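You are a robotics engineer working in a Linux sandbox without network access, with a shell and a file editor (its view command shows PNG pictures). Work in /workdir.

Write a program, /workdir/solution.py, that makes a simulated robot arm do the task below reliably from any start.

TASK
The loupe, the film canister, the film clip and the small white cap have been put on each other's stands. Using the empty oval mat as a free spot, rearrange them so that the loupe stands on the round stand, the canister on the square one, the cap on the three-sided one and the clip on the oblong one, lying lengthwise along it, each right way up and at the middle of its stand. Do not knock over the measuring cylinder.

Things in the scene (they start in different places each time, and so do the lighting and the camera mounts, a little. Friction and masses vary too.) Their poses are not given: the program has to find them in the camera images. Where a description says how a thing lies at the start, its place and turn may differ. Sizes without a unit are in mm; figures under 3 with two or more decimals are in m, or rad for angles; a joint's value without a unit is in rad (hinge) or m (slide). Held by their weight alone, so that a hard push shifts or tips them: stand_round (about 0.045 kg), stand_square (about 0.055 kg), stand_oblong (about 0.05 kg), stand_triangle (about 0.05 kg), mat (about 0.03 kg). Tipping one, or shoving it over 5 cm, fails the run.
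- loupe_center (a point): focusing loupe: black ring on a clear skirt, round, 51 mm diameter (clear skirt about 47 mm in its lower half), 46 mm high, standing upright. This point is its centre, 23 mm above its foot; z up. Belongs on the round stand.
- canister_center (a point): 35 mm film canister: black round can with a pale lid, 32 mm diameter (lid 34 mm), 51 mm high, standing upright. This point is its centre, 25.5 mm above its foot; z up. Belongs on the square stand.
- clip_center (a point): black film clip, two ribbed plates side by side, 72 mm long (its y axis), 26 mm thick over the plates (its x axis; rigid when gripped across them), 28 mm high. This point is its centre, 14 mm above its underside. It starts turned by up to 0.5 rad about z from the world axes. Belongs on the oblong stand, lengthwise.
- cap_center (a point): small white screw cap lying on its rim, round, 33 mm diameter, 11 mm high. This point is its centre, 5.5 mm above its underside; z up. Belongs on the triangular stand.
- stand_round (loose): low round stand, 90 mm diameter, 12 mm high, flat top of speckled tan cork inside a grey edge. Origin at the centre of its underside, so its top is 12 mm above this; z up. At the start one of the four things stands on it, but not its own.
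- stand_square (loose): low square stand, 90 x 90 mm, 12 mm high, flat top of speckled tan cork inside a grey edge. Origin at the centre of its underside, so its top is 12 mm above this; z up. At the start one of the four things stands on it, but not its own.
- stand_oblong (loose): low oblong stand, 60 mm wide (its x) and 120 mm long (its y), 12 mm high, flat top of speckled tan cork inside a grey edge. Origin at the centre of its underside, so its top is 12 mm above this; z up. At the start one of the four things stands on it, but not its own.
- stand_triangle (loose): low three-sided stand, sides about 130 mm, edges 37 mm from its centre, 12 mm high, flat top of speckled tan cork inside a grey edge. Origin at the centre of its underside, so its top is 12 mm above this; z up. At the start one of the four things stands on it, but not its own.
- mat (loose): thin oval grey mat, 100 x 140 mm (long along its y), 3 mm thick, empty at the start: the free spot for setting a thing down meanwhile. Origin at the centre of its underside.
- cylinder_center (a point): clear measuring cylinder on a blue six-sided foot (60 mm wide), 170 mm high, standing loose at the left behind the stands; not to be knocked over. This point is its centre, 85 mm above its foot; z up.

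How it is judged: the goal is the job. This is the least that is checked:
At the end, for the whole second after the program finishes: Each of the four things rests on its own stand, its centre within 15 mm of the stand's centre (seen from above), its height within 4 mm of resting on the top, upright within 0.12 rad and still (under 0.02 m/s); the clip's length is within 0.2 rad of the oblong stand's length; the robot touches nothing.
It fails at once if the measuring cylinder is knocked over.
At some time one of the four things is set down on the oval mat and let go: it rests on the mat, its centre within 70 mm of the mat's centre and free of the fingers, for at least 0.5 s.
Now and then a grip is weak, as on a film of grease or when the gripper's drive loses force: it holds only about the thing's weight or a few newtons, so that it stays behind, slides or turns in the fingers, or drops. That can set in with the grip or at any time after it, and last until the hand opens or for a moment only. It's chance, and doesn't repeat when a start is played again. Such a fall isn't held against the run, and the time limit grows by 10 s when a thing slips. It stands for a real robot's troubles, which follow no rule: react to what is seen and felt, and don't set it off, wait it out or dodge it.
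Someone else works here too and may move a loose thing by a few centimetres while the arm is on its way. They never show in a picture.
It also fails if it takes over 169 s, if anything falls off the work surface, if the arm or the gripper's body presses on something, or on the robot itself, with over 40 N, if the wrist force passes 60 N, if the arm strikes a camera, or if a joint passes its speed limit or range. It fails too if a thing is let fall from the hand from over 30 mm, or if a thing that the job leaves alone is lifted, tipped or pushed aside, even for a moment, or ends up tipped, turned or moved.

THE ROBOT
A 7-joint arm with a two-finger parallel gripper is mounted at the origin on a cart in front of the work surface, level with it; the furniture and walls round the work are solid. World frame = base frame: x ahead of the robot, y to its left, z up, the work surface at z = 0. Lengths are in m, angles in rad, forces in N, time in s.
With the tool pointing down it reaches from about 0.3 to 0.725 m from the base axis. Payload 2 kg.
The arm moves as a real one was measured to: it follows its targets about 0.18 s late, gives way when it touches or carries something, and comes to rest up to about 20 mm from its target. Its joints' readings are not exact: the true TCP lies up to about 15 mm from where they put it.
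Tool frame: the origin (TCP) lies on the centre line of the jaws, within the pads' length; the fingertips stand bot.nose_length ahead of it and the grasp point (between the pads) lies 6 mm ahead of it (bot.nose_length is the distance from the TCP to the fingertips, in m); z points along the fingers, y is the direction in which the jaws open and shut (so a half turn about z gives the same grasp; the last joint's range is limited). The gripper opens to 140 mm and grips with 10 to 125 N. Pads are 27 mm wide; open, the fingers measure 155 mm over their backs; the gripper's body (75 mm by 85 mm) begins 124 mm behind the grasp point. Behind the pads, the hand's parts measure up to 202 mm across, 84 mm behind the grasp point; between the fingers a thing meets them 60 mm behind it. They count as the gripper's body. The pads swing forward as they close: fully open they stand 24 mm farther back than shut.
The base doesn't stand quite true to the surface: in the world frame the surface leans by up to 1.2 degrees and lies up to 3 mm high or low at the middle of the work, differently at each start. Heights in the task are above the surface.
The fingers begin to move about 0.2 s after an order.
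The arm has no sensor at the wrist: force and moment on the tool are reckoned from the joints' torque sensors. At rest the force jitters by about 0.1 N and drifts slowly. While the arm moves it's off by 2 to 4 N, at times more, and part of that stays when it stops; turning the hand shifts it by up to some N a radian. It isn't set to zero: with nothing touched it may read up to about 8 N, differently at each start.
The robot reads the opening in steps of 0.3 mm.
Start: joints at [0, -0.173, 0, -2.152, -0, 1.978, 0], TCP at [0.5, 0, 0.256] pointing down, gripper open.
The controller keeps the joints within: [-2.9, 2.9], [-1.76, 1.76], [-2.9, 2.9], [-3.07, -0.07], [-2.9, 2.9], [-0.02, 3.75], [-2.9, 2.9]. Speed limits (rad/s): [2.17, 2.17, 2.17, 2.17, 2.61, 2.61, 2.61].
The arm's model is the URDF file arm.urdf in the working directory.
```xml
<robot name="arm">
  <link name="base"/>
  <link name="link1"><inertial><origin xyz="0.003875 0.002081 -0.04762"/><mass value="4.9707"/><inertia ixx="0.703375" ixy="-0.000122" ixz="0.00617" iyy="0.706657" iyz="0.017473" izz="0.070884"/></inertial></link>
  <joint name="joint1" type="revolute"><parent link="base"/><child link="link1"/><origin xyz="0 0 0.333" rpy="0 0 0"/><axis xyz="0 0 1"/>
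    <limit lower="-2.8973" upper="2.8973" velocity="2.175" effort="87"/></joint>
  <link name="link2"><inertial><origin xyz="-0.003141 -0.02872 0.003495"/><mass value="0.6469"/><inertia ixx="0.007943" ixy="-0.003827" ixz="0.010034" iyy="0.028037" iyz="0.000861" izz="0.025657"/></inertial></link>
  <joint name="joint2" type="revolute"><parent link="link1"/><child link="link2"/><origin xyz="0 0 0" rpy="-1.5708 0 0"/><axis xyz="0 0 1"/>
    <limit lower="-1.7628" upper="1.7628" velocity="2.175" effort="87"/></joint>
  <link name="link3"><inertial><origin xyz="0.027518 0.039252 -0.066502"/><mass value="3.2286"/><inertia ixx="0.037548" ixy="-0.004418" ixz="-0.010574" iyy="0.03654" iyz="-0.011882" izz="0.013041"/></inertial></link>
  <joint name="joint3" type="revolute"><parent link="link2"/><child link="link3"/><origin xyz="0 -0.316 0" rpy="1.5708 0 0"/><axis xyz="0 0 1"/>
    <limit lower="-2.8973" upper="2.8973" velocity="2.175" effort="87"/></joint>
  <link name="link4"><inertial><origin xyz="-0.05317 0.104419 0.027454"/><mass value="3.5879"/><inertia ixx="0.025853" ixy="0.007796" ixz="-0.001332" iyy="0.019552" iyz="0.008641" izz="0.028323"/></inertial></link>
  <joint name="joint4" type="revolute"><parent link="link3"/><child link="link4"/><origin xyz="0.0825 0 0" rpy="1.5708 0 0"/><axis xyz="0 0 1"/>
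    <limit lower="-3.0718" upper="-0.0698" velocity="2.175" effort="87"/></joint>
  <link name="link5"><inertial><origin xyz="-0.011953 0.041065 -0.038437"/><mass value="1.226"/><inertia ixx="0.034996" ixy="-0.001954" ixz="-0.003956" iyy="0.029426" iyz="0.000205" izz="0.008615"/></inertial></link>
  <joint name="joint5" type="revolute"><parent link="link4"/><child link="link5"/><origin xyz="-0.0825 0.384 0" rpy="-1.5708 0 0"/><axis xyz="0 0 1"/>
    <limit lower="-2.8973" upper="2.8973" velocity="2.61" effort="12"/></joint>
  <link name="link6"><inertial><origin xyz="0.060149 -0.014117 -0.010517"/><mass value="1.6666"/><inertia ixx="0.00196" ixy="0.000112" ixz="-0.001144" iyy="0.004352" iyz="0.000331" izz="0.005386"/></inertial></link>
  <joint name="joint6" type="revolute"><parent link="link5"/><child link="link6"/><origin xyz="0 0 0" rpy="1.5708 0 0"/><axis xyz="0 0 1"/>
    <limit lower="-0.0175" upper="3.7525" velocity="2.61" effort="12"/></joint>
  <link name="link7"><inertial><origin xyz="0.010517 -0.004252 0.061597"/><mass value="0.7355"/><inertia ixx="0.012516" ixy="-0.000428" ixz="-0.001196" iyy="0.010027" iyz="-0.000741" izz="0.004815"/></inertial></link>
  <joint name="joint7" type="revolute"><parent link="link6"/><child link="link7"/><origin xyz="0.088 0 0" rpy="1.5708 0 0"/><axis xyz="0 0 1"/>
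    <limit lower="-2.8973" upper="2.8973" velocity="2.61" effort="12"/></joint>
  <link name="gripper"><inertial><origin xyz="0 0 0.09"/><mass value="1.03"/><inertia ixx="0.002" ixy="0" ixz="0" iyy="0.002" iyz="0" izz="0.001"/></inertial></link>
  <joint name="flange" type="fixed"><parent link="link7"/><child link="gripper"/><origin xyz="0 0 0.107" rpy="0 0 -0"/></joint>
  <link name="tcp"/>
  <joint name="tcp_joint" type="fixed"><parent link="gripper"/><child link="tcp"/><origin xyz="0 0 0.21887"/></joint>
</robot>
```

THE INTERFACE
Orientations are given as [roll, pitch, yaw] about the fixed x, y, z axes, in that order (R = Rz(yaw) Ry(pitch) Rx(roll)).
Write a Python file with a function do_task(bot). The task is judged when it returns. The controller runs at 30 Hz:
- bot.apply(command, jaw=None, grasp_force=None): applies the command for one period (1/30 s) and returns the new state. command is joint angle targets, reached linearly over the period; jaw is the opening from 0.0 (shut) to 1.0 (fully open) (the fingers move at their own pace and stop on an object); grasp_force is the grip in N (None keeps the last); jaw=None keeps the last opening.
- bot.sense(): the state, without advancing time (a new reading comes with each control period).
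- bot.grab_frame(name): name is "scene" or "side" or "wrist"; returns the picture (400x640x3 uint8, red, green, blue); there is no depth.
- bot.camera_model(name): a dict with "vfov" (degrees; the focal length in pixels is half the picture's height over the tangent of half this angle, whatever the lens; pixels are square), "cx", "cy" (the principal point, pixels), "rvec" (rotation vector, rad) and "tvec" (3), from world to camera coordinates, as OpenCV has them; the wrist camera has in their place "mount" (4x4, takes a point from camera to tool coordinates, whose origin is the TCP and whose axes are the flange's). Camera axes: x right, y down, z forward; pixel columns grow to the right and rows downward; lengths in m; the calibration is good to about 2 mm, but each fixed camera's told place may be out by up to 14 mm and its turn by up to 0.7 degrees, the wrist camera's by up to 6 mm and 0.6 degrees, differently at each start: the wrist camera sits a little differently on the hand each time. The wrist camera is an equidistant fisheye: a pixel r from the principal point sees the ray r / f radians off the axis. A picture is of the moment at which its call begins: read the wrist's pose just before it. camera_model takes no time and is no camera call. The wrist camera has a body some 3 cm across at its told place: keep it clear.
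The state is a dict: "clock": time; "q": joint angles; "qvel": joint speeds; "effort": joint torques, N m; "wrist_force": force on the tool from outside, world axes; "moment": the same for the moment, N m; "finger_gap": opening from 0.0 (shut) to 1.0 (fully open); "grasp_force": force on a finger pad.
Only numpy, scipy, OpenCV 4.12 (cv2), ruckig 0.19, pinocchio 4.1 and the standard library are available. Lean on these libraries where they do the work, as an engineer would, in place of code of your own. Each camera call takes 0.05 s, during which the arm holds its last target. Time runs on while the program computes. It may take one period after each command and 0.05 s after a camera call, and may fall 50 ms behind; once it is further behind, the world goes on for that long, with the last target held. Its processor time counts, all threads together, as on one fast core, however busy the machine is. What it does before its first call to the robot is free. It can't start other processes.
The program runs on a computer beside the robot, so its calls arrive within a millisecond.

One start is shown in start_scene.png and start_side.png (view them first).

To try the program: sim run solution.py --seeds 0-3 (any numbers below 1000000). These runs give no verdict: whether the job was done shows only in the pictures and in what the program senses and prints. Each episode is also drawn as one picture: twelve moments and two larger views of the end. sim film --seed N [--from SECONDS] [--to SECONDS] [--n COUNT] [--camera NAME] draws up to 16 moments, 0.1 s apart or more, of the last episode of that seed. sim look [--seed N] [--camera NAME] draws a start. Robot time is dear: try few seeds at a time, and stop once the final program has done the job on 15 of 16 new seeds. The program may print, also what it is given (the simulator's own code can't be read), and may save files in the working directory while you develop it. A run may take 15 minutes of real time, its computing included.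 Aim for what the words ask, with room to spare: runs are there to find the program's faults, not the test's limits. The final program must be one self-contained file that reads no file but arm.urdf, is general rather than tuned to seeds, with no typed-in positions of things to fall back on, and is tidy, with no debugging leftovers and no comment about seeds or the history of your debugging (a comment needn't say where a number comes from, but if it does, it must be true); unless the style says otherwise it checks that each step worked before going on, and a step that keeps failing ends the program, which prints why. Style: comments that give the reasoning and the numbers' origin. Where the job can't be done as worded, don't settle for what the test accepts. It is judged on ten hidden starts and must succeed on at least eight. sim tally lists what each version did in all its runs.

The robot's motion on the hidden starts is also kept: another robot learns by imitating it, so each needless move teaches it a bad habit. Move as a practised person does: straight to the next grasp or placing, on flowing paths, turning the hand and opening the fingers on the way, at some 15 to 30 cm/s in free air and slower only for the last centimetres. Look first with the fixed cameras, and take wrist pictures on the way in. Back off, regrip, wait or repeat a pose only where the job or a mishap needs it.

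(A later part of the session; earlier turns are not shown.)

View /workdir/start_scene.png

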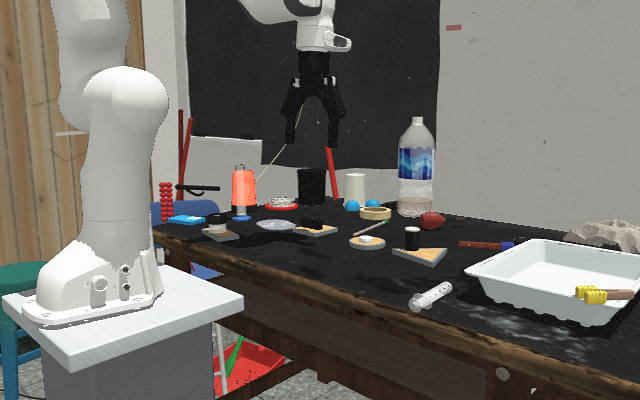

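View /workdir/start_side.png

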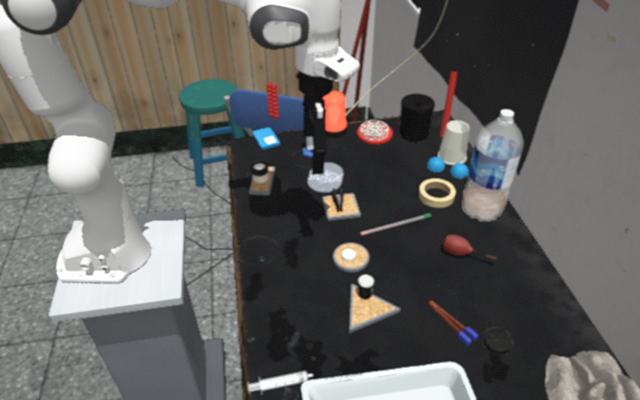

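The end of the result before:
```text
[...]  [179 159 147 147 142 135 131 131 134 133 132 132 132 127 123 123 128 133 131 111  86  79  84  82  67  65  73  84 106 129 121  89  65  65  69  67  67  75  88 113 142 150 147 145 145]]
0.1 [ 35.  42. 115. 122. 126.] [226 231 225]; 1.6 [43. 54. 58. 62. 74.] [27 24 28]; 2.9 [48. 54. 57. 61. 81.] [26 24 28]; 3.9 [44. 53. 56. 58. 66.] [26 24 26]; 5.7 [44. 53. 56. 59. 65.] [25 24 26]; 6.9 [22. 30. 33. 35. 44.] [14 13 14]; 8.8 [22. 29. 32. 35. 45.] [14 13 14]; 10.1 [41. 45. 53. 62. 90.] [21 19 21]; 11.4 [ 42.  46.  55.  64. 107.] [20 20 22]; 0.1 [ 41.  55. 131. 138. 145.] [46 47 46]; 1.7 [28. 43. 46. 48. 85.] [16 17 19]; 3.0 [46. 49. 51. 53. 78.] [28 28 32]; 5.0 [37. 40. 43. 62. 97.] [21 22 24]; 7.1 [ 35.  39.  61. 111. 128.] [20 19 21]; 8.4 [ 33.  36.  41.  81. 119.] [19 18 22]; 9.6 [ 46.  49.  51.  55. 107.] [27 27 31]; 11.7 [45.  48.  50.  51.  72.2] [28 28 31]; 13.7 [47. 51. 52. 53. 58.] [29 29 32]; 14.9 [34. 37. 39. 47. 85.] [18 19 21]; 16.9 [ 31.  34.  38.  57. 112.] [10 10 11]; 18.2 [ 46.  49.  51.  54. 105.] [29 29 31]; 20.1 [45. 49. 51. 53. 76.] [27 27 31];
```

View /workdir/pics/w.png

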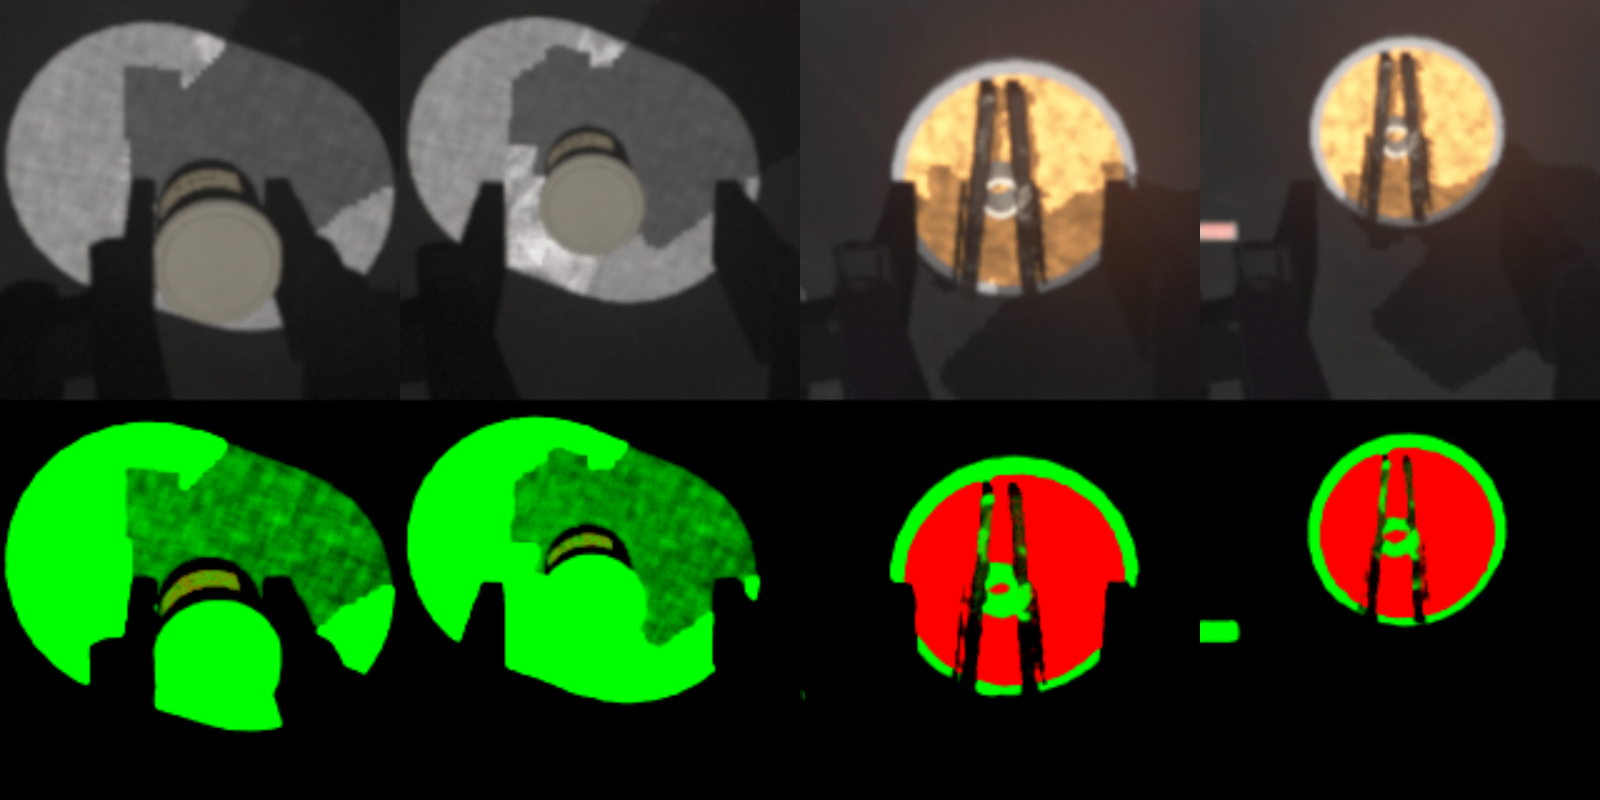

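```bash
cd /workdir; python3 - <<'E'
from ed import *
with Ed() as e:
    e.r("from functools import partial","from functools import cached_property, partial")
    e.r('''    def faces(self''','''    @cached_property
    def gain(self):
        """The factor that undoes the camera's changing exposure, by bringing the lit table to
        level 50. Shadows cover more of the work area than things do, hence the 65th centile."""
        grid = np.mgrid[0.34:0.74:0.02, -0.36:0.37:0.02, 0:1].reshape(3, 1, -1).transpose(1, 2, 0)
        pixels = np.float32(self.project(grid))
        levels = cv2.remap(self.image, pixels, None, cv2.INTER_NEAREST)[..., 1]
        levels = levels[cv2.remap(self.open, pixels, None, cv2.INTER_NEAREST) > 0]
        return 50 / float(np.clip(np.percentile(np.r_[levels, 50], 65), 25, 80))

    def faces(self''')
    e.r('''borderMode=cv2.BORDER_REPLICATE)),''','''borderMode=cv2.BORDER_REPLICATE)) * self.view.gain,''')
    e.span("def colours(rgb)","def edge_field",'''def colours(rgb, step):
    """Soft shares of DARK, PALE, CORK and BLUE. The limits lie between the levels seen in
    the pictures; hues are taken as ratios, which the hand's shadow leaves unchanged."""
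    red, green, blue = cv2.split(rgb)
    # Blur lightens thin black parts on a bright ground, so they are judged against it.
    ground = cv2.morphologyEx(green, cv2.MORPH_CLOSE, np.ones([int(0.009 / step) | 1] * 2, np.uint8))
    plain = ramp(green / (ground + 1), 0.55, 0.75)
    lit = ramp(green, 62, 95) * plain
    cork = (ramp((np.minimum(red, green) - blue) / (green + 10), 0.10, 0.20)
            * ramp(green, 55, 80) * plain)
    azure = (ramp((blue - green) / (blue + 10), 0.15, 0.25) * ramp(blue, 70, 100)
             * ramp(red / (green + 1), 0.25, 0.4) * ramp(red / (green + 1), 0.9, 0.8))
    rest = 1 - cork - azure
    return cv2.merge([rest * (1 - lit), rest * lit, cork, azure])


''')
    e.r("shares = colours(rgb)","shares = colours(rgb, step)")
    e.r("colours(patch.sample()[0])","colours(patch.sample()[0], patch.step)")
    # landing
    e.span("            off = distance(pose, wanted)","            target = goal[2] + CREEP",'''            crossing |= pose[2] + 0.15 * glide.climb >= leave  # the first 0.15 s cover 1.4 mm
            # Start down so as to reach the gate just as the crossing ends: the descent runs
            # at 0.2 m/s and loses some 0.25 s in getting under way.
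            to_gate = (pose[2] - gate) / 0.2 + 0.25 * min(1, 1 + glide.climb / 0.2)
            descending |= glide.time_left < 0.15 + to_gate
            landing = (descending and not moved and (floor < gate + 0.003 or glide.time_left < 0.4)
                       and glide.behind(wanted) < 0.008 + 0.5 * max(0, pose[2] - floor))
''')
    e.r('''    def brake(''','''    def behind(self, goal):
        """How far a fingertip would miss a goal that has not yet been caught up with."""
        *_, x, y, yaw = self.input.current_position
        return distance((x, y), goal) + 0.03 * abs(yaw - goal[3])

    def brake(''')
    # in-hand tracking
    e.r("        self.held = None   # points covering the thing in the hand, in the hand frame\n","")
    e.r(" + ([] if self.held is None else [self.held])","")
    e.r("self.grip = self.scene.held = None","self.grip = None")
    e.r("self.grip = scene.held = None","self.grip = None")
    e.span("        self.grip = Grip(name","        del scene.things",'''        twist = wrap(thing.yaw - arm.pose[3])
        self.grip = Grip(name, offset, twist, arm.gap, -arm.pose[4])
''')
    e.r("    gap: float\n","    twist: float        # its yaw less the hand's\n    gap: float\n")
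    e.r('''            view = scene.wrist_view()
            ahead''','''            view = scene.wrist_view()
            if self.grip:
                self.follow_load(view)
            ahead''')
    e.r('''    # ---- moving
''','''    def load(self, q=None):
        """The thing in the hand, drawn upright."""
        grip, hand = self.grip, self.arm.hand(q)
        return Body(grip.name, hand.act(grip.offset) - [0, 0, SHAPES[grip.name].height / 2],
                    np.arctan2(*hand.rotation[1::-1, 0]) + grip.twist)

    def follow_load(self, view):
        """See how the load sits between the pads, where it may shift and the tapered clip may
        turn. Black shows only against a support, so other pictures are passed over."""
        grip, load, supports = self.grip, self.load(view.q), self.scene.supports()
        backdrop = view.cast(load.centre[None], 0.01)[0]
        under = [support for support in supports if support.depth_inside(backdrop) > 0.01]
        if under and abs(grip.pitch) < 0.1:
            found = match(view, load, 0.015, near_turns(load, 0.07, 2), under)
            if found.quality > LIKELY and found.seen > 0.3:
                shift = (found.body.foot - load.foot) @ self.arm.hand(view.q).rotation
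                grip.offset[0] += shift[0] / 2  # halves, to average over pictures
                grip.twist += (found.body.yaw - load.yaw) / 2
        view.block(load.corners(), 3)

    # ---- moving
''')
    e.r('''    def depth_inside(''','''    def corners(self):
        return np.vstack([points for points, _, _ in self.parts()])

    def depth_inside(''')
    e.r("np.vstack([part[0] for part in thing.parts()])","thing.corners()")
    e.r("np.vstack([p[0] for p in thing.parts()])","thing.corners()")
    e.r('''        across = 0 if abs(grip.pitch) > 0.1 else np.pi / 2  # from the clip's yaw to the hand's
''','')
    e.r("wrap(support.yaw - first.yaw, np.pi)","wrap(support.yaw - grip.twist - yaw, np.pi)")
    e.r("[first.yaw + across, first.yaw + across + np.pi]","[first.yaw - grip.twist, first.yaw - grip.twist + np.pi]")
    e.span("        centre = arm.hand().act(grip.offset)","        self.last_placed = name",'''        thing = scene.things[name] = self.load()
        thing.foot[2] = scene.surface(thing.foot)
        scene.touched(thing.foot)
''')
    e.r("if abs(arm.gap - width) > 0.008:","if not -0.011 < arm.gap - width < 0.006:  # good grips read 0 to 6 mm under the width")
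E
sed -i 's/held=sc.held,//; s/^hook(Job,.place.*/&\nhook(Job,"follow_load",lambda s,r,v:ev("  load",s.grip.offset*1e3,s.grip.twist*57.3,s.arm.gap*1e3,s.arm.state["grasp_force"]))/' harness.py
cat > q.py <<'E'
from an import *
R={}
for k in sys.argv[1:]:
  for f in load(k)['f'][2::2]:
    if f['q'] is None:continue
    v=view(f);B=[Body(*b) for b in f['bodies']];S=[b for b in B if b.name in SUPPORTS];T=[b for b in B if b.name in HOME]
    for t in T:
        if distance(t.foot,v.eye)<.17 and v.faces(t.foot):
            m=match(v,t,.012,near_turns(t,.07,1),S)
            if m.seen>.6:R.setdefault(t.name+'+',[]).append((round(m.quality,2),k,round(f['t'],2)))
    if len(T)==4:
      for s in S+[Body('mat',np.r_[v.eye[:2]+[.03,.05],-.003])]:
        if distance(s.foot,v.eye)<.17 and v.faces(s.foot) and all(distance(t.foot,s.foot)>.1 for t in T):
          for n in HOME:
            t=Body(n,s.foot+[0,0,s.height]);m=match(v,t,.05,all_turns(t,.3),S,T,.003);m=match(v,m.body,.008,near_turns(t,.07,1),S,T)
            if m.seen>.6:R.setdefault(n+'-',[]).append((round(m.quality,2),k,round(f['t'],2)))
for n in sorted(R):print(n,len(R[n]),np.percentile([r[0] for r in R[n]],[0,10,50,90,100])*100,sorted(R[n],reverse=n[-1]=='-')[:3])
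E
timeout 300 python3 q.py 40504 93839;  sh go.sh 1-4
```

```text
canister+ 23 [26.  37.8 72.  90.  90. ] [(0.26, '40504', 8.85), (0.3, '40504', 8.35), (0.37, '40504', 9.35)]
canister- 15 [-77.  -75.6 -57.  -20.2  77. ] [(0.77, '93839', 7.62), (-0.17, '93839', 14.19), (-0.25, '93839', 2.41)]
cap+ 17 [ 82.   82.6  86.   94.  100. ] [(0.82, '40504', 8.85), (0.82, '40504', 9.35), (0.83, '40504', 7.18)]
cap- 20 [-82.  -78.1 -75.  -47.9  81. ] [(0.81, '93839', 7.62), (-0.47, '93839', 9.62), (-0.48, '93839', 9.62)]
clip+ 15 [36.  41.4 52.  64.2 69. ] [(0.36, '40504', 6.18), (0.41, '93839', 8.12), (0.42, '93839', 7.12)]
clip- 23 [-2.   5.2 15.  23.8 31. ] [(0.31, '93839', 7.62), (0.25, '93839', 8.62), (0.24, '93839', 2.41)]
loupe+ 12 [62.  74.  75.  78.7 86. ] [(0.62, '40504', 3.62), (0.74, '40504', 3.12), (0.74, '93839', 18.43)]
loupe- 14 [-52.  -51.4 -47.5 -18.7  63. ] [(0.63, '93839', 7.62), (-0.16, '93839', 14.19), (-0.25, '93839', 8.62)]
seed 1: ran (32.9 s, 0.53 s of it while the program computed)
  peaks (forces smoothed over 0.04 s; joint_speed as a share of its limit): {'wrist_N': 9.19, 'joint_speed': 0.47}
  printed:
    key 40504
    31.60 !! done: each thing was seen at the middle of its own stand
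    31.60 !! END clip 0.7 loupe 0.9 cap 0.5 canister 1.6 yaw -0.02 dict_values([1, 2, 1, 1])
seed 2: ran (31.86 s, 0.44 s of it while the program computed)
  peaks (forces smoothed over 0.04 s; joint_speed as a share of its limit): {'wrist_N': 10.38, 'joint_speed': 0.56}
  printed:
    key 93839
    30.56 !! done: each thing was seen at the middle of its own stand
    30.56 !! END canister 1.7 cap 0.2 loupe 0.5 clip 1.5 yaw 0.01 dict_values([1, 1, 2, 1])
seed 3: ran (37.14 s, 0.69 s of it while the program computed)
  peaks (forces smoothed over 0.04 s; joint_speed as a share of its limit): {'wrist_N': 10.78, 'joint_speed': 0.55}
  printed:
    key 87231
    35.84 !! done: each thing was seen at the middle of its own stand
    35.84 !! END cap 2.4 canister 1.7 loupe 1.5 clip 1.6 yaw -0.00 dict_values([1, 2, 2, 1])
seed 4: ran (37.71 s, 0.49 s of it while the program computed)
  peaks (forces smoothed over 0.04 s; joint_speed as a share of its limit): {'wrist_N': 9.95, 'joint_speed': 0.52}
  printed:
    key 38096
    36.41 !! done: each thing was seen at the middle of its own stand
    36.41 !! END loupe 2.2 clip 0.9 cap 1.5 canister 0.9 yaw -0.02 dict_values([1, 2, 2, 1])
seed 1 drawn, picture: /workdir/pics/film_19_1.png
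seed 2 drawn, picture: /workdir/pics/film_19_2.png
seed 3 drawn, picture: /workdir/pics/film_19_3.png
seed 4 drawn, picture: /workdir/pics/film_19_4.png
4 run
```

```bash
cd /workdir; for k in 40504 87231 38096; do python3 an.py $k s | cut -c1-110; done; python3 an.py 38096 e | grep load | awk 'NR%3==0' | head -30; python3 an.py 38096 g; python3 an.py 38096 p 1 40; timeout 600 python3 q.py 40504 93839 87231 38096
```

View /workdir/pics/g.png

View /workdir/pics/film_19_4.png

```text
3.08 >travel 1.38 [623.6 187.7  28.3   0.    0. ] err [-0.6 -0.   1.1] push 0.40
3.48 >pick canister True [ 0.7 -0.  -9.8] 32.52 29.32
6.60 >travel -3.03 [ 621.6 -221.1   15.7    0.    -0. ] err [0.2 0.4 0.1] push 4.73
6.87 >place mat
9.77 >travel 1.92 [559.5 -51.2  19.4  80.3  -0. ] err [-0.5 -0.3  1.5] push 0.55
10.20 >pick clip True [-0.   0.  -6.7] 20.80 29.81
12.40 >travel 2.27 [618.4 192.2  21.2 102.3   0. ] err [ 0.6 -0.4  0.6] push 2.01
12.67 >place oblong
15.12 >travel 1.29 [417.9 224.7  26.3 102.3   0. ] err [-0.1 -0.6  1. ] push 0.02
15.55 >pick loupe True [ 0.3 -0.  -9. ] 48.93 30.01
18.07 >travel -1.91 [553.1 -46.   24.1 102.3  -0. ] err [-0.4 -0.3  0.2] push 3.66
18.33 >place round
20.63 >travel 1.59 [ 459.1 -194.1   14.8  102.3    0. ] err [0.1 0.7 1.3] push 0.66
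21.07 >pick cap True [ 0.  -0.  -2.7] 29.59 29.26
24.05 >travel 1.53 [410.5 259.8  16.3 102.3   0. ] err [ 0.6 -0.2  0.3] push 2.24
24.32 >place triangle
27.83 >travel 1.60 [ 621.  -217.9   19.3  102.3    0. ] err [-1.  -0.   1.3] push 0.32
28.23 >pick canister True [ -0.   0. -10.] 32.52 29.26
30.22 >travel -0.08 [ 457.4 -190.5   27.4  102.3    0. ] err [ 0.6 -0.3  0.2] push 5.46
30.48 >place square
31.60 !! done: each thing was seen at the middle of its own stand
31.60 !! END clip 0.7 loupe 0.9 cap 0.5 canister 1.6 yaw -0.02 dict_values([1, 2, 1, 1])
2.66 >travel 1.01 [513.7  17.   28.2  -0.    0. ] err [-0.2 -0.1  0.8] push -0.26
3.06 >pick canister True [-0.1  0.  -9.5] 32.52 29.31
5.24 >travel -3.92 [ 441.4 -130.4   15.1   -0.    -0. ] err [1.4 0.5 0.2] push 7.25
5.51 >place mat
8.62 >travel 1.54 [399.4 261.7  14.7  45.   -0. ] err [-0.2 -0.3  1.3] push -0.75
9.06 >pick cap True [-1.4  0.  -1.3] 29.59 29.28
11.43 >travel 0.03 [545.8  40.4  16.2  45.    0. ] err [ 2.1 -0.9  0. ] push 1.12
11.66 >place triangle
13.96 >travel 1.23 [ 444.9 -128.3   19.3   45.     0. ] err [-0.3  0.8  1. ] push 0.28
14.36 >pick canister True [-0.2  0.  -9.7] 32.52 29.14
17.09 >travel 1.50 [399.5 258.5  29.2  45.    0. ] err [ 0.7 -0.1  0.3] push 6.83
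17.36 >place square
21.06 >travel 1.66 [ 455.4 -278.8   19.3  112.     0. ] err [-1.2  0.   1.4] push -0.50
21.49 >pick clip True [-0.  0. -7.] 20.80 29.17
23.48 >travel -1.02 [ 444.2 -131.5    9.1  112.     0. ] err [ 0.1 -0.  -0. ] push 5.89
23.74 >place mat
26.44 >travel 1.70 [ 673.7 -264.    26.3  112.     0. ] err [-1.  -0.2  1.4] push -0.18
26.88 >pick loupe True [-0.3  0.  -8.9] 48.93 29.82
29.12 >travel -3.50 [ 455.7 -272.4   22.7  112.     0. ] err [-0.  -0.   0.2] push 3.97
29.39 >place round
31.66 >travel 1.54 [ 444.5 -131.9   10.3  113.4    0. ] err [ 0.1 -0.2  1.3] push -0.10
32.09 >pick clip True [ 0.2  0.  -6.9] 20.51 29.97
34.42 >travel 1.87 [ 675.7 -260.5   20.9   89.9    0. ] err [ 0.6 -1.  -0. ] push 5.13
34.69 >place oblong
35.84 !! done: each thing was seen at the middle of its own stand
35.84 !! END cap 2.4 canister 1.7 loupe 1.5 clip 1.6 yaw -0.00 dict_values([1, 2, 2, 1])
2.49 >travel 1.22 [437.4 -19.5  19.4  36.9   0. ] err [-0.2  0.4  0.8] push -0.11
2.92 >pick clip True [-0. -0. -7.] 20.80 29.28
5.54 >travel -4.50 [ 653.9 -179.5    5.4   36.9   -0. ] err [ 0.4 -0.3  0.2] push 0.88
5.81 >place mat
8.07 >travel 1.31 [ 495.  -164.8   26.3   36.9    0. ] err [-0.6  0.5  1.1] push -0.09
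8.51 >pick loupe True [ 0.2  0.  -8.9] 49.22 30.07
10.43 >travel 0.95 [430.  -22.7  27.   36.9   0. ] err [ 0.5 -0.5  0.1] push 2.96
10.69 >place round
13.36 >travel 1.69 [ 650.4 -177.5   10.3   37.6    0. ] err [-1.1 -0.4  1.4] push 0.41
13.79 >pick clip True [ 0.8  0.  -7. ] 20.22 29.92
15.84 >travel 0.16 [ 499.1 -165.5   19.1   86.7    0. ] err [0.4 0.2 0.3] push 1.81
16.11 >place oblong
19.23 >travel 1.67 [483.  218.7  28.2  86.7   0. ] err [ 0.  -0.5  1.5] push -0.72
19.62 >pick canister True [ 0.1  0.  -9.5] 32.52 29.28
22.81 >travel -5.52 [ 652.1 -176.7   13.5   86.7    0. ] err [-0.8 -0.1  0.1] push 5.45
23.07 >place mat
26.02 >travel 1.85 [690.9 161.4  14.6  86.7   0. ] err [-0.4 -0.2  1.8] push -0.06
26.46 >pick cap True [-0.8 -0.  -1.4] 29.89 29.71
28.64 >travel -0.98 [479.3 219.9  15.1  86.7   0. ] err [0.6 0.  0.1] push 3.94
28.91 >place triangle
32.11 >travel 1.60 [ 650.8 -177.1   19.3   86.7    0. ] err [-1.  -0.2  1.3] push -0.18
32.51 >pick canister True [ 0.2  0.  -9.9] 32.52 29.27
35.02 >travel 2.61 [700.4 150.   29.8  86.7   0. ] err [ 0.1 -0.5  0.4] push 5.88
35.29 >place square
36.41 !! done: each thing was seen at the middle of its own stand
36.41 !! END loupe 2.2 clip 0.9 cap 1.5 canister 0.9 yaw -0.02 dict_values([1, 2, 2, 1])
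3.51   load [ 0.8 -0.  -7. ] -89.37 20.80 29.26
4.26   load [ 0.8 -0.  -7. ] -89.37 20.80 29.25
5.01   load [-0.2 -0.  -7. ] -88.81 20.80 29.26
9.09   load [ 0.3  0.  -8.9] -36.86 49.22 29.79
9.84   load [ 0.4  0.  -8.9] -36.86 49.22 29.79
14.12   load [ 1.3  0.  -7. ] -88.58 20.22 29.83
14.88   load [ 1.3  0.  -7. ] -88.41 20.22 29.80
19.71   load [ 0.3  0.  -9.5] -86.67 32.52 29.32
20.46   load [ 0.5  0.  -9.5] -86.67 33.40 10.36
21.21   load [ 0.5  0.  -9.5] -86.67 33.40 10.36
21.96   load [ 0.7  0.  -9.5] -86.67 33.40 10.36
26.79   load [-0.4 -0.  -1.4] -86.67 29.89 29.28
27.54   load [-0.1 -0.  -1.4] -86.67 29.89 29.29
32.59   load [ 0.3  0.  -9.9] -86.68 32.52 29.28
33.34   load [ 0.3  0.  -9.9] -86.68 32.52 29.32
34.09   load [ 0.3  0.  -9.9] -86.68 32.52 29.32
canister+ 59 [23.  31.2 75.  89.2 91. ] [(0.23, '40504', 7.45), (0.23, '87231', 12.74), (0.24, '40504', 26.65)]
canister- 32 [-80.  -76.2 -35.5  28.5  83. ] [(0.83, '93839', 25.16), (0.79, '93839', 6.92), (0.4, '87231', 19.44)]
cap+ 33 [81. 83. 88. 95. 98.] [(0.81, '40504', 5.82), (0.81, '40504', 7.45), (0.83, '40504', 6.95)]
cap- 45 [-83.  -77.  -52.   37.4  72. ] [(0.72, '93839', 25.16), (0.71, '93839', 6.92), (0.49, '93839', 24.16)]
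clip+ 50 [38.  46.9 58.  78.2 84. ] [(0.38, '40504', 4.82), (0.39, '93839', 7.42), (0.43, '38096', 17.44)]
clip- 59 [-1.   4.8 15.  26.  35. ] [(0.35, '93839', 6.42), (0.35, '38096', 30.24), (0.3, '93839', 25.16)]
loupe+ 52 [57.  70.1 75.  86.  88. ] [(0.57, '40504', 22.65), (0.59, '40504', 25.65), (0.62, '40504', 14.25)]
loupe- 28 [-60.  -51.3 -47.   -9.3  63. ] [(0.63, '93839', 25.16), (0.62, '93839', 6.92), (0.04, '93839', 7.92)]
```

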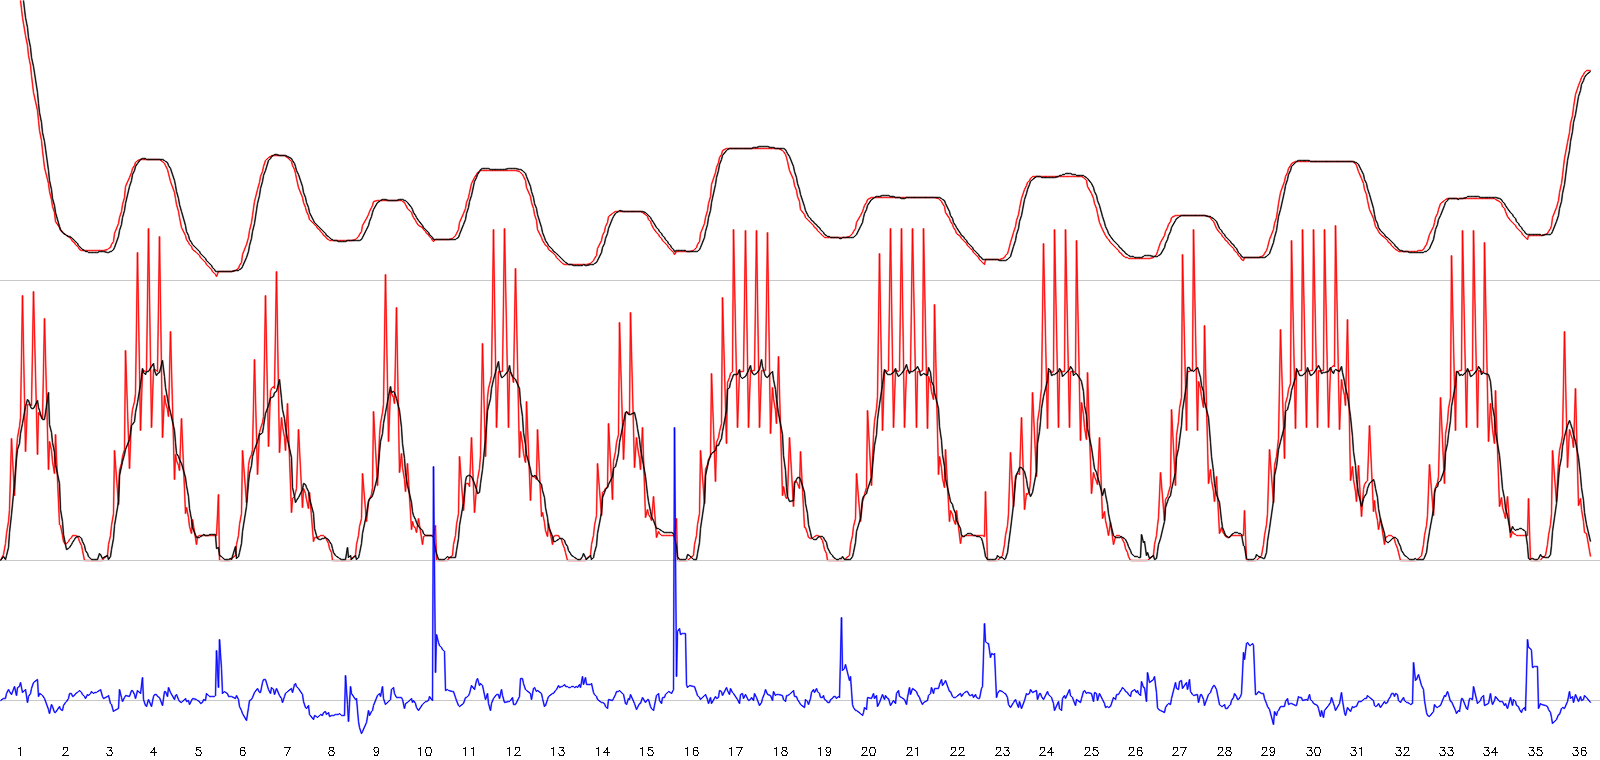

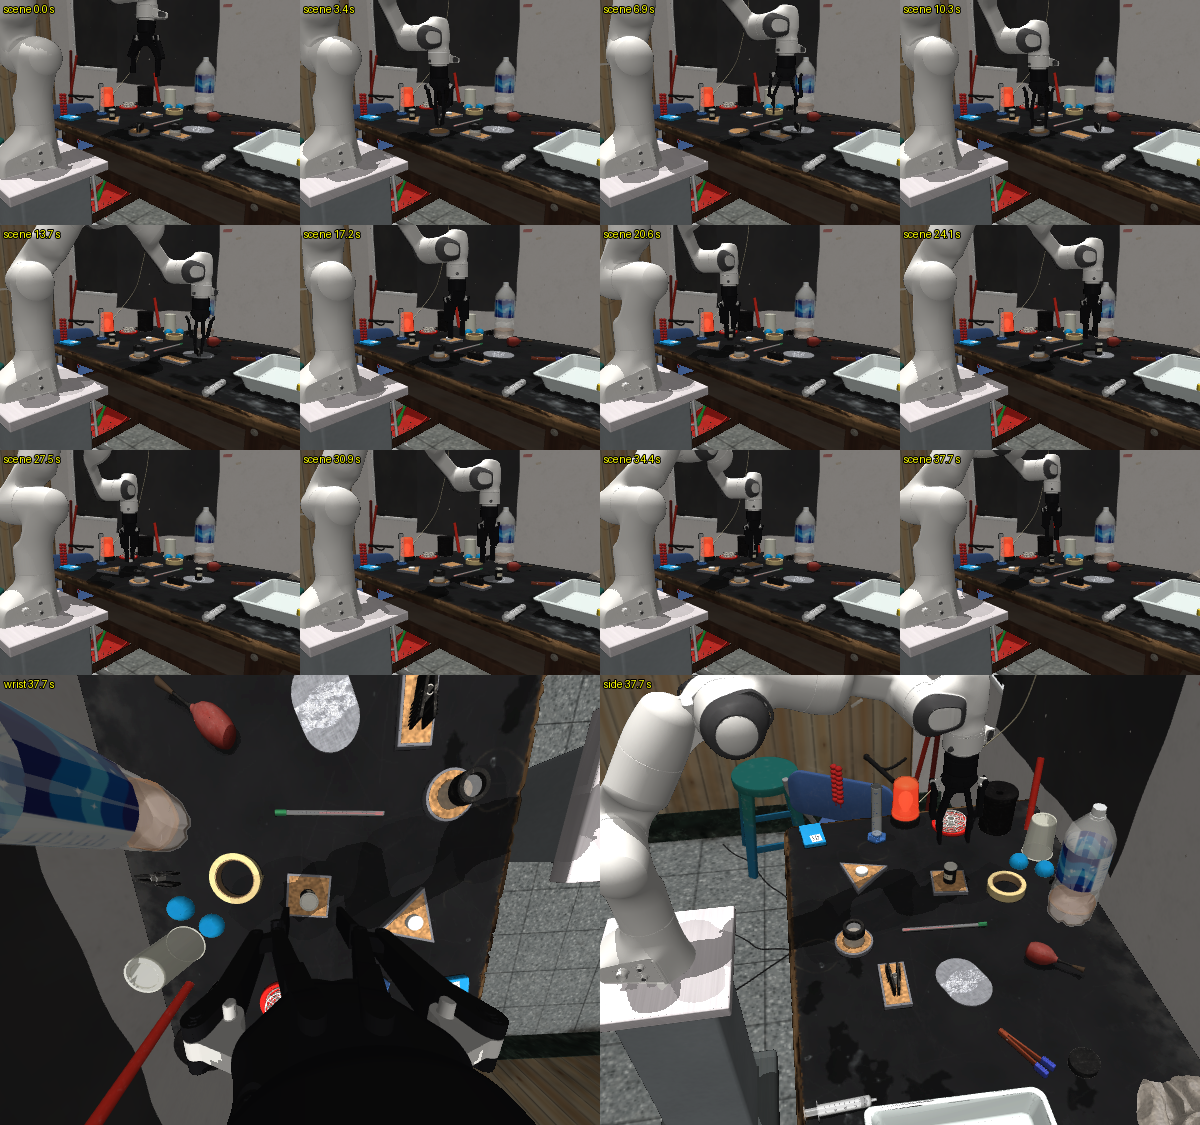

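```bash
cd /workdir; python3 - <<'E'
from an import *
for k in '40504 93839 87231 38096'.split():
    e=load(k)['f'][-1]['est'];print(e[15::4]*10,e[:12]*1e3)
from ed import *
with Ed() as e:
    e.r('''Shape([(prism(ngon(0.016), 0, 0.046), DARK, 1),
''','''Shape([(prism(ngon(0.016), 0, 0.01), DARK, 1),
                                (prism(ngon(0.016), 0.01, 0.034), DARK, 0.5),  # part label
                                (prism(ngon(0.016), 0.034, 0.046), DARK, 1),
''')
    e.r('''    border = np.hypot(*np.gradient(likeness[..., PALE] - likeness[..., DARK])) * step
''','''    dark_border, pale_border = (np.hypot(*np.gradient(likeness[..., c])) for c in (DARK, PALE))
    border = (dark_border + pale_border * (1 - 0.7 * background[window][..., PALE])) * step
''')
    e.r("SURE, LIKELY = 0.6, 0.35  # match qualities\n","")
    e.r("UNKNOWN_PLACE =",'''# Match qualities. Things in their places gave 0.4 to 1.0 (less for the canister on the mat);
# empty places gave under 0.1, except that shadows pass for the all-black clip up to about 0.3.
SURE = 0.45
LIKELY = {"loupe": 0.25, "canister": 0.2, "cap": 0.25, "clip": 0.32}
UNKNOWN_PLACE =''')
    e.r("if found.quality < LIKELY or","if found.quality < LIKELY[name] or")
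    e.r("found.quality > LIKELY and","found.quality > LIKELY[load.name] and")
    e.r('''            for bow in (0, 0.03, -0.03, 0.06, -0.06, 0.1, -0.1, 0.15, -0.15):''','''            # Detours go towards the middle of the work: round it stands tall clutter.
            across *= np.sign(across[:2] @ (middle - (start + goal)[:2] / 2))
            for bow in (0, 0.03, 0.06, 0.1, 0.15):''')
    e.r("        best, least = None, np.inf\n","        middle = np.mean([support.foot[:2] for support in scene.supports()], 0)\n        best, least = None, np.inf\n")
    e.span("    def rise(self","    def work_jaws",'''    def hover(self, name):
        """Go up and over a thing, with the hand pointing down, and keep an eye on it."""
        arm, place = self.arm, self.scene.things[name].foot
        place = place if distance(place, arm.pose) > 0.03 else arm.pose
        aim, path = self.plan([partial(np.array, [*place[:2], HOVER_HEIGHT, arm.pose[3] + turn, 0])
                               for turn in np.arange(-4, 5) * np.pi / 8])
        goal = aim()
        glide, watch = Glide(path, goal), self.watch(None, name)
        while np.linalg.norm(arm.pose - goal) > 1e-4:
            clear = arm.pose[2] > 0.07  # over the tallest thing on a stand
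            self.tick(partial(glide.advance, goal, clear, goal[2], 0.0), watch)

''')
    e.r("MAX_TRIES = 6      # grasps of one thing","MAX_TRIES = 8      # grasps of, and searches for, one thing\nHOVER_HEIGHT = 0.12")
    e.r("self.rise(0.14, self.last_placed)","self.hover(self.last_placed)")
    e.r("        self.rise(0.14, name)\n","        self.hover(name)\n")
    e.r("if found.quality < LIKELY:","if found.quality < LIKELY[name]:")
    e.r("= found.body, 0\n","= found.body, 0\n        self.last_placed = name\n")
    e.span("        ready = [name","        if ready:",'''        ready = ([name for name in astray if self.misses[name] > 1]  # it may be in another's way
                 or [name for name in astray if not self.in_the_way(name, HOME[name])])
''')
    e.r('''    def review(self):
        pass
''','''    def review(self):
        """Check the result with the side camera. It is the coarser one, so a thing that looks
        wrong is not moved on its word, but gets one more look from the wrist."""
        scene, view = self.scene, self.scene.side_view()
        for name in set(HOME) - self.doubted:
            thing, known = scene.things[name], scene.support(HOME[name])
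            stand = match(view, known, 0.05, near_turns(known, 0.1, 2), step=0.002)
            found = match(view, replace(thing, foot=thing.foot + stand.body.foot - known.foot), 0.04,
                          near_turns(thing, 0.1, 3), [stand.body], step=0.002)
            wrong = (found.quality < LIKELY[name] or distance(found.body.foot, stand.body.foot) > 0.012
                     or name == "clip" and abs(wrap(found.body.yaw - stand.body.yaw, np.pi)) > 0.2)
            if wrong if min(stand.seen, found.seen) > 0.8 else name in self.unseen:
                print(f"the {name} needs another look")
                self.doubted.add(name)
                self.misses[name] = 2
''')
    e.r("        self.last_placed = None\n","        self.unseen = set()   # not seen since they were set down\n        self.doubted = set()  # given a second look at the end\n        self.last_placed = None\n")
    e.r("            self.misses[name] = 0\n","            self.misses[name] = 0\n            self.unseen.discard(name)\n")
    e.r("        scene.touched(thing.foot)\n        self.last_placed","        scene.touched(thing.foot)\n        self.unseen.add(name)\n        self.last_placed")
    e.r('''            self.grip = None
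            self.misses[name] = 2''','''            self.grip, arm.opening = None, grip.gap + JAW_ROOM
            self.misses[name] = 2''')
E
cat >> harness.py <<'E'
_match=match
def match(v,b,r,*a,**k):
    m=_match(v,b,r,*a,**k)
    if G.get('job') and (not v.fisheye or G['job'].grip and G['job'].grip.name==b.name): ev('  M' if v.fisheye else '  side',b.name,(m.body.foot-b.foot)*1e3,(m.body.yaw-b.yaw)*57.3,'q',m.quality,'s',m.seen)
    return m
E
cat > wk.py <<'E'
from an import *
for k in sys.argv[1:]:
    L=load(k);on=None;E=[(float(e.split()[0]),e.split()[1:4]) for e in L['e'] if '>p' in e]
    for (a,x),(b,y) in zip(E,E[1:]):
        if x[0]=='>pick' and x[2]=='True':
            T=[t for t in L['t'] if a<t[2]['clock']<b and t[1]==0];w=[t for t in T if t[2]['grasp_force']<22]
            if w:print(k,x[1],a,b,'weak %.2f-%.2f min %.1f med %.1f'%(w[0][2]['clock'],w[-1][2]['clock'],min(t[2]['grasp_force'] for t in w),np.median([t[2]['grasp_force'] for t in w])))
    print(k,'contacts',[p.split()[2] for p,q in zip(*(lambda S:(S,S[1:]))([e for e in L['e'] if '>' in e])) if '>place' in q])
    F=[f for f in L['f'][3:] if f['q'] is not None]
    for f,g in zip(F,F[1:]):
        A={b[0]:b[1] for b in f['bodies']}
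        for b in g['bodies']:
            if b[0] in A and distance(A[b[0]],b[1])>.014:print('   jump',round(g['t'],2),b[0],(b[1]-A[b[0]])*1e3)
E
cat > go.sh <<'E'
cat solution.py harness.py $2 > dev.py; sim run dev.py --seeds $1 > last.txt; grep -v drawn last.txt | sed 's/(forces smoothed.*limit)//'; grep drawn last.txt | tail -1; python3 wk.py $(grep key last.txt | awk '{print $2}')
E
sh go.sh 5-14
```

```text
[-6.2 -4.4 -3.9 -3.1  4.3] [ -1.5   2.3   0.3   0.9  31.4 -14.1   6.5  -3.6  -8.7   5.   -3.7   2. ]
[-5.6 -6.  -4.6 -3.3  3.6] [ -2.   -7.5   6.3  -6.8  30.9 -14.2  -1.2   5.7  11.2 -18.2  -2.3  -1.9]
[-8.1 -4.1 -6.4 -7.1  6.5] [  0.6  -5.3  -0.2  -2.   30.3 -13.1   1.6  15.3  25.6  -1.9  -6.1   4.9]
[-6.9 -4.6 -8.2 -4.6  4.7] [ -1.5  -5.3  -1.7  -4.7  29.9 -11.    6.1  -4.8  -1.9   7.9  -4.    0.9]
seed 5: ran (39.05 s, 0.73 s of it while the program computed)
  peaks : {'wrist_N': 8.47, 'joint_speed': 0.4}
  printed:
    key 21819
    37.60 !! the clip needs another look
    37.75 !! done: each thing was seen at the middle of its own stand
    37.75 !! END cap 2.0 loupe 0.8 canister 0.3 clip 1.1 yaw 0.01 dict_values([2, 1, 3, 1])
seed 6: ran (42.28 s, 0.66 s of it while the program computed)
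  peaks : {'wrist_N': 9.91, 'joint_speed': 0.47}
  printed:
    key 98783
    10.38 !! the cap slipped from the fingers
    14.18 !! the cap slipped from the fingers
    21.36 !! the fingers met something above the canister
    40.98 !! done: each thing was seen at the middle of its own stand
    40.98 !! END cap 1.4 canister 0.9 clip 2.0 loupe 0.8 yaw 0.02 dict_values([2, 3, 1, 5])
seed 7: ran (36.03 s, 0.72 s of it while the program computed)
  peaks : {'wrist_N': 7.87, 'joint_speed': 0.56}
  printed:
    key 77922
    34.73 !! done: each thing was seen at the middle of its own stand
    34.73 !! END clip 2.2 loupe 0.7 cap 1.7 canister 0.5 yaw -0.01 dict_values([2, 2, 1, 1])
seed 8: ran (35.61 s, 0.44 s of it while the program computed)
  peaks : {'wrist_N': 8.42, 'joint_speed': 0.52}
  printed:
    key 43380
    34.31 !! done: each thing was seen at the middle of its own stand
    34.31 !! END canister 0.9 clip 1.0 cap 3.2 loupe 0.0 yaw -0.02 dict_values([2, 1, 2, 1])
seed 9: ran (5.55 s, 0.62 s of it while the program computed)
  peaks : {'wrist_N': 1.7, 'joint_speed': 0.43}
  printed:
    key 77736
    3.30 !! the clip is not where it was
    4.25 !! gave up: the clip is nowhere to be seen
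    4.25 !! END loupe 249.8 canister 260.6 clip 400.1 cap 259.7 yaw 0.69 dict_values([0, 0, 2, 0])
seed 10: ran (38.43 s, 0.57 s of it while the program computed)
  peaks : {'wrist_N': 8.54, 'joint_speed': 0.69}
  printed:
    key 49142
    37.12 !! done: each thing was seen at the middle of its own stand
    37.12 !! END clip 1.1 loupe 1.6 cap 1.0 canister 0.5 yaw -0.02 dict_values([2, 2, 1, 1])
seed 11: ran (37.54 s, 0.66 s of it while the program computed)
  peaks : {'wrist_N': 9.73, 'joint_speed': 0.74}
  printed:
    key 40313
    36.24 !! done: each thing was seen at the middle of its own stand
    36.24 !! END cap 1.1 canister 2.8 clip 0.8 loupe 1.4 yaw -0.01 dict_values([2, 2, 1, 1])
seed 12: ran (41.33 s, 0.54 s of it while the program computed)
  peaks : {'wrist_N': 9.35, 'joint_speed': 0.57}
  printed:
    key 70320
    38.24 !! the clip needs another look
    40.02 !! done: each thing was seen at the middle of its own stand
    40.02 !! END clip 1.0 loupe 3.2 cap 0.9 canister 1.4 yaw -0.02 dict_values([2, 2, 2, 1])
seed 13: ran (34.9 s, 0.48 s of it while the program computed)
  peaks : {'wrist_N': 8.02, 'joint_speed': 0.54}
  printed:
    key 22787
    33.55 !! done: each thing was seen at the middle of its own stand
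    33.55 !! END clip 3.1 loupe 0.6 cap 3.1 canister 0.9 yaw 0.03 dict_values([1, 2, 1, 1])
seed 14: ran (31.8 s, 0.58 s of it while the program computed)
  peaks : {'wrist_N': 10.06, 'joint_speed': 0.78}
  printed:
    key 80686
    30.50 !! done: each thing was seen at the middle of its own stand
    30.50 !! END loupe 1.8 cap 1.3 canister 0.5 clip 0.9 yaw 0.00 dict_values([1, 1, 2, 1])
10 run
seed 14 drawn, picture: /workdir/pics/film_29_14.png
21819 loupe 3.52 6.82 weak 3.67-3.77 min 6.6 med 7.7
21819 contacts ['-3.33', '2.35', '1.42', '-0.99', '-1.35', '1.76']
98783 cap 9.24 10.38 weak 9.43-10.38 min 0.0 med 0.0
98783 cap 13.18 14.18 weak 13.36-14.18 min 0.0 med 0.0
98783 contacts ['-4.89', 'None', 'None', '2.79', '-4.49', '-1.08', '2.93']
   jump 1.59 canister [ 19.8 -15.4 -12. ]
   jump 10.96 cap [-3.5 72.9 12. ]
   jump 14.76 cap [-1.3 49.9 12. ]
   jump 21.07 canister [-20.3  32.4   0. ]
77922 cap 26.31 28.56 weak 26.49-28.29 min 2.9 med 7.6
77922 contacts ['-2.93', '0.79', '0.24', '-2.50', '-0.09', '1.48']
43380 contacts ['-1.42', '-1.89', '0.26', '-1.86', '-2.80', '2.01']
77736 contacts []
   jump 2.05 clip [10.3 25.7  0. ]
   jump 2.8 triangle [ 9.  16.8  0. ]
   jump 2.8 loupe [ 8.8 21.5  0. ]
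49142 contacts ['-2.02', '-0.07', '1.26', '-3.71', '1.11', '1.76']
   jump 8.46 triangle [-9.8 15.   0. ]
   jump 8.46 canister [-9.8 15.   0. ]
40313 contacts ['-6.29', '-1.60', '4.68', '-3.24', '0.99', '0.98']
70320 canister 23.31 25.74 weak 23.52-23.77 min 1.0 med 1.1
70320 contacts ['-3.03', '-2.13', '1.80', '10.16', '-1.09', '1.56']
   jump 4.28 mat [-16.1   8.5   0. ]
   jump 20.04 canister [ 12. -12.   0.]
22787 canister 29.85 32.42 weak 30.13-32.08 min 17.1 med 17.1
22787 contacts ['-3.68', '-1.49', '2.44', '3.30', '-2.06']
   jump 8.6 round [-7.3 16.4  0. ]
   jump 26.87 canister [-22.5  36.7   0. ]
   jump 27.37 canister [ 23.8 -42.    0. ]
80686 contacts ['-6.48', '2.54', '-1.06', '1.66', '-0.08']
```

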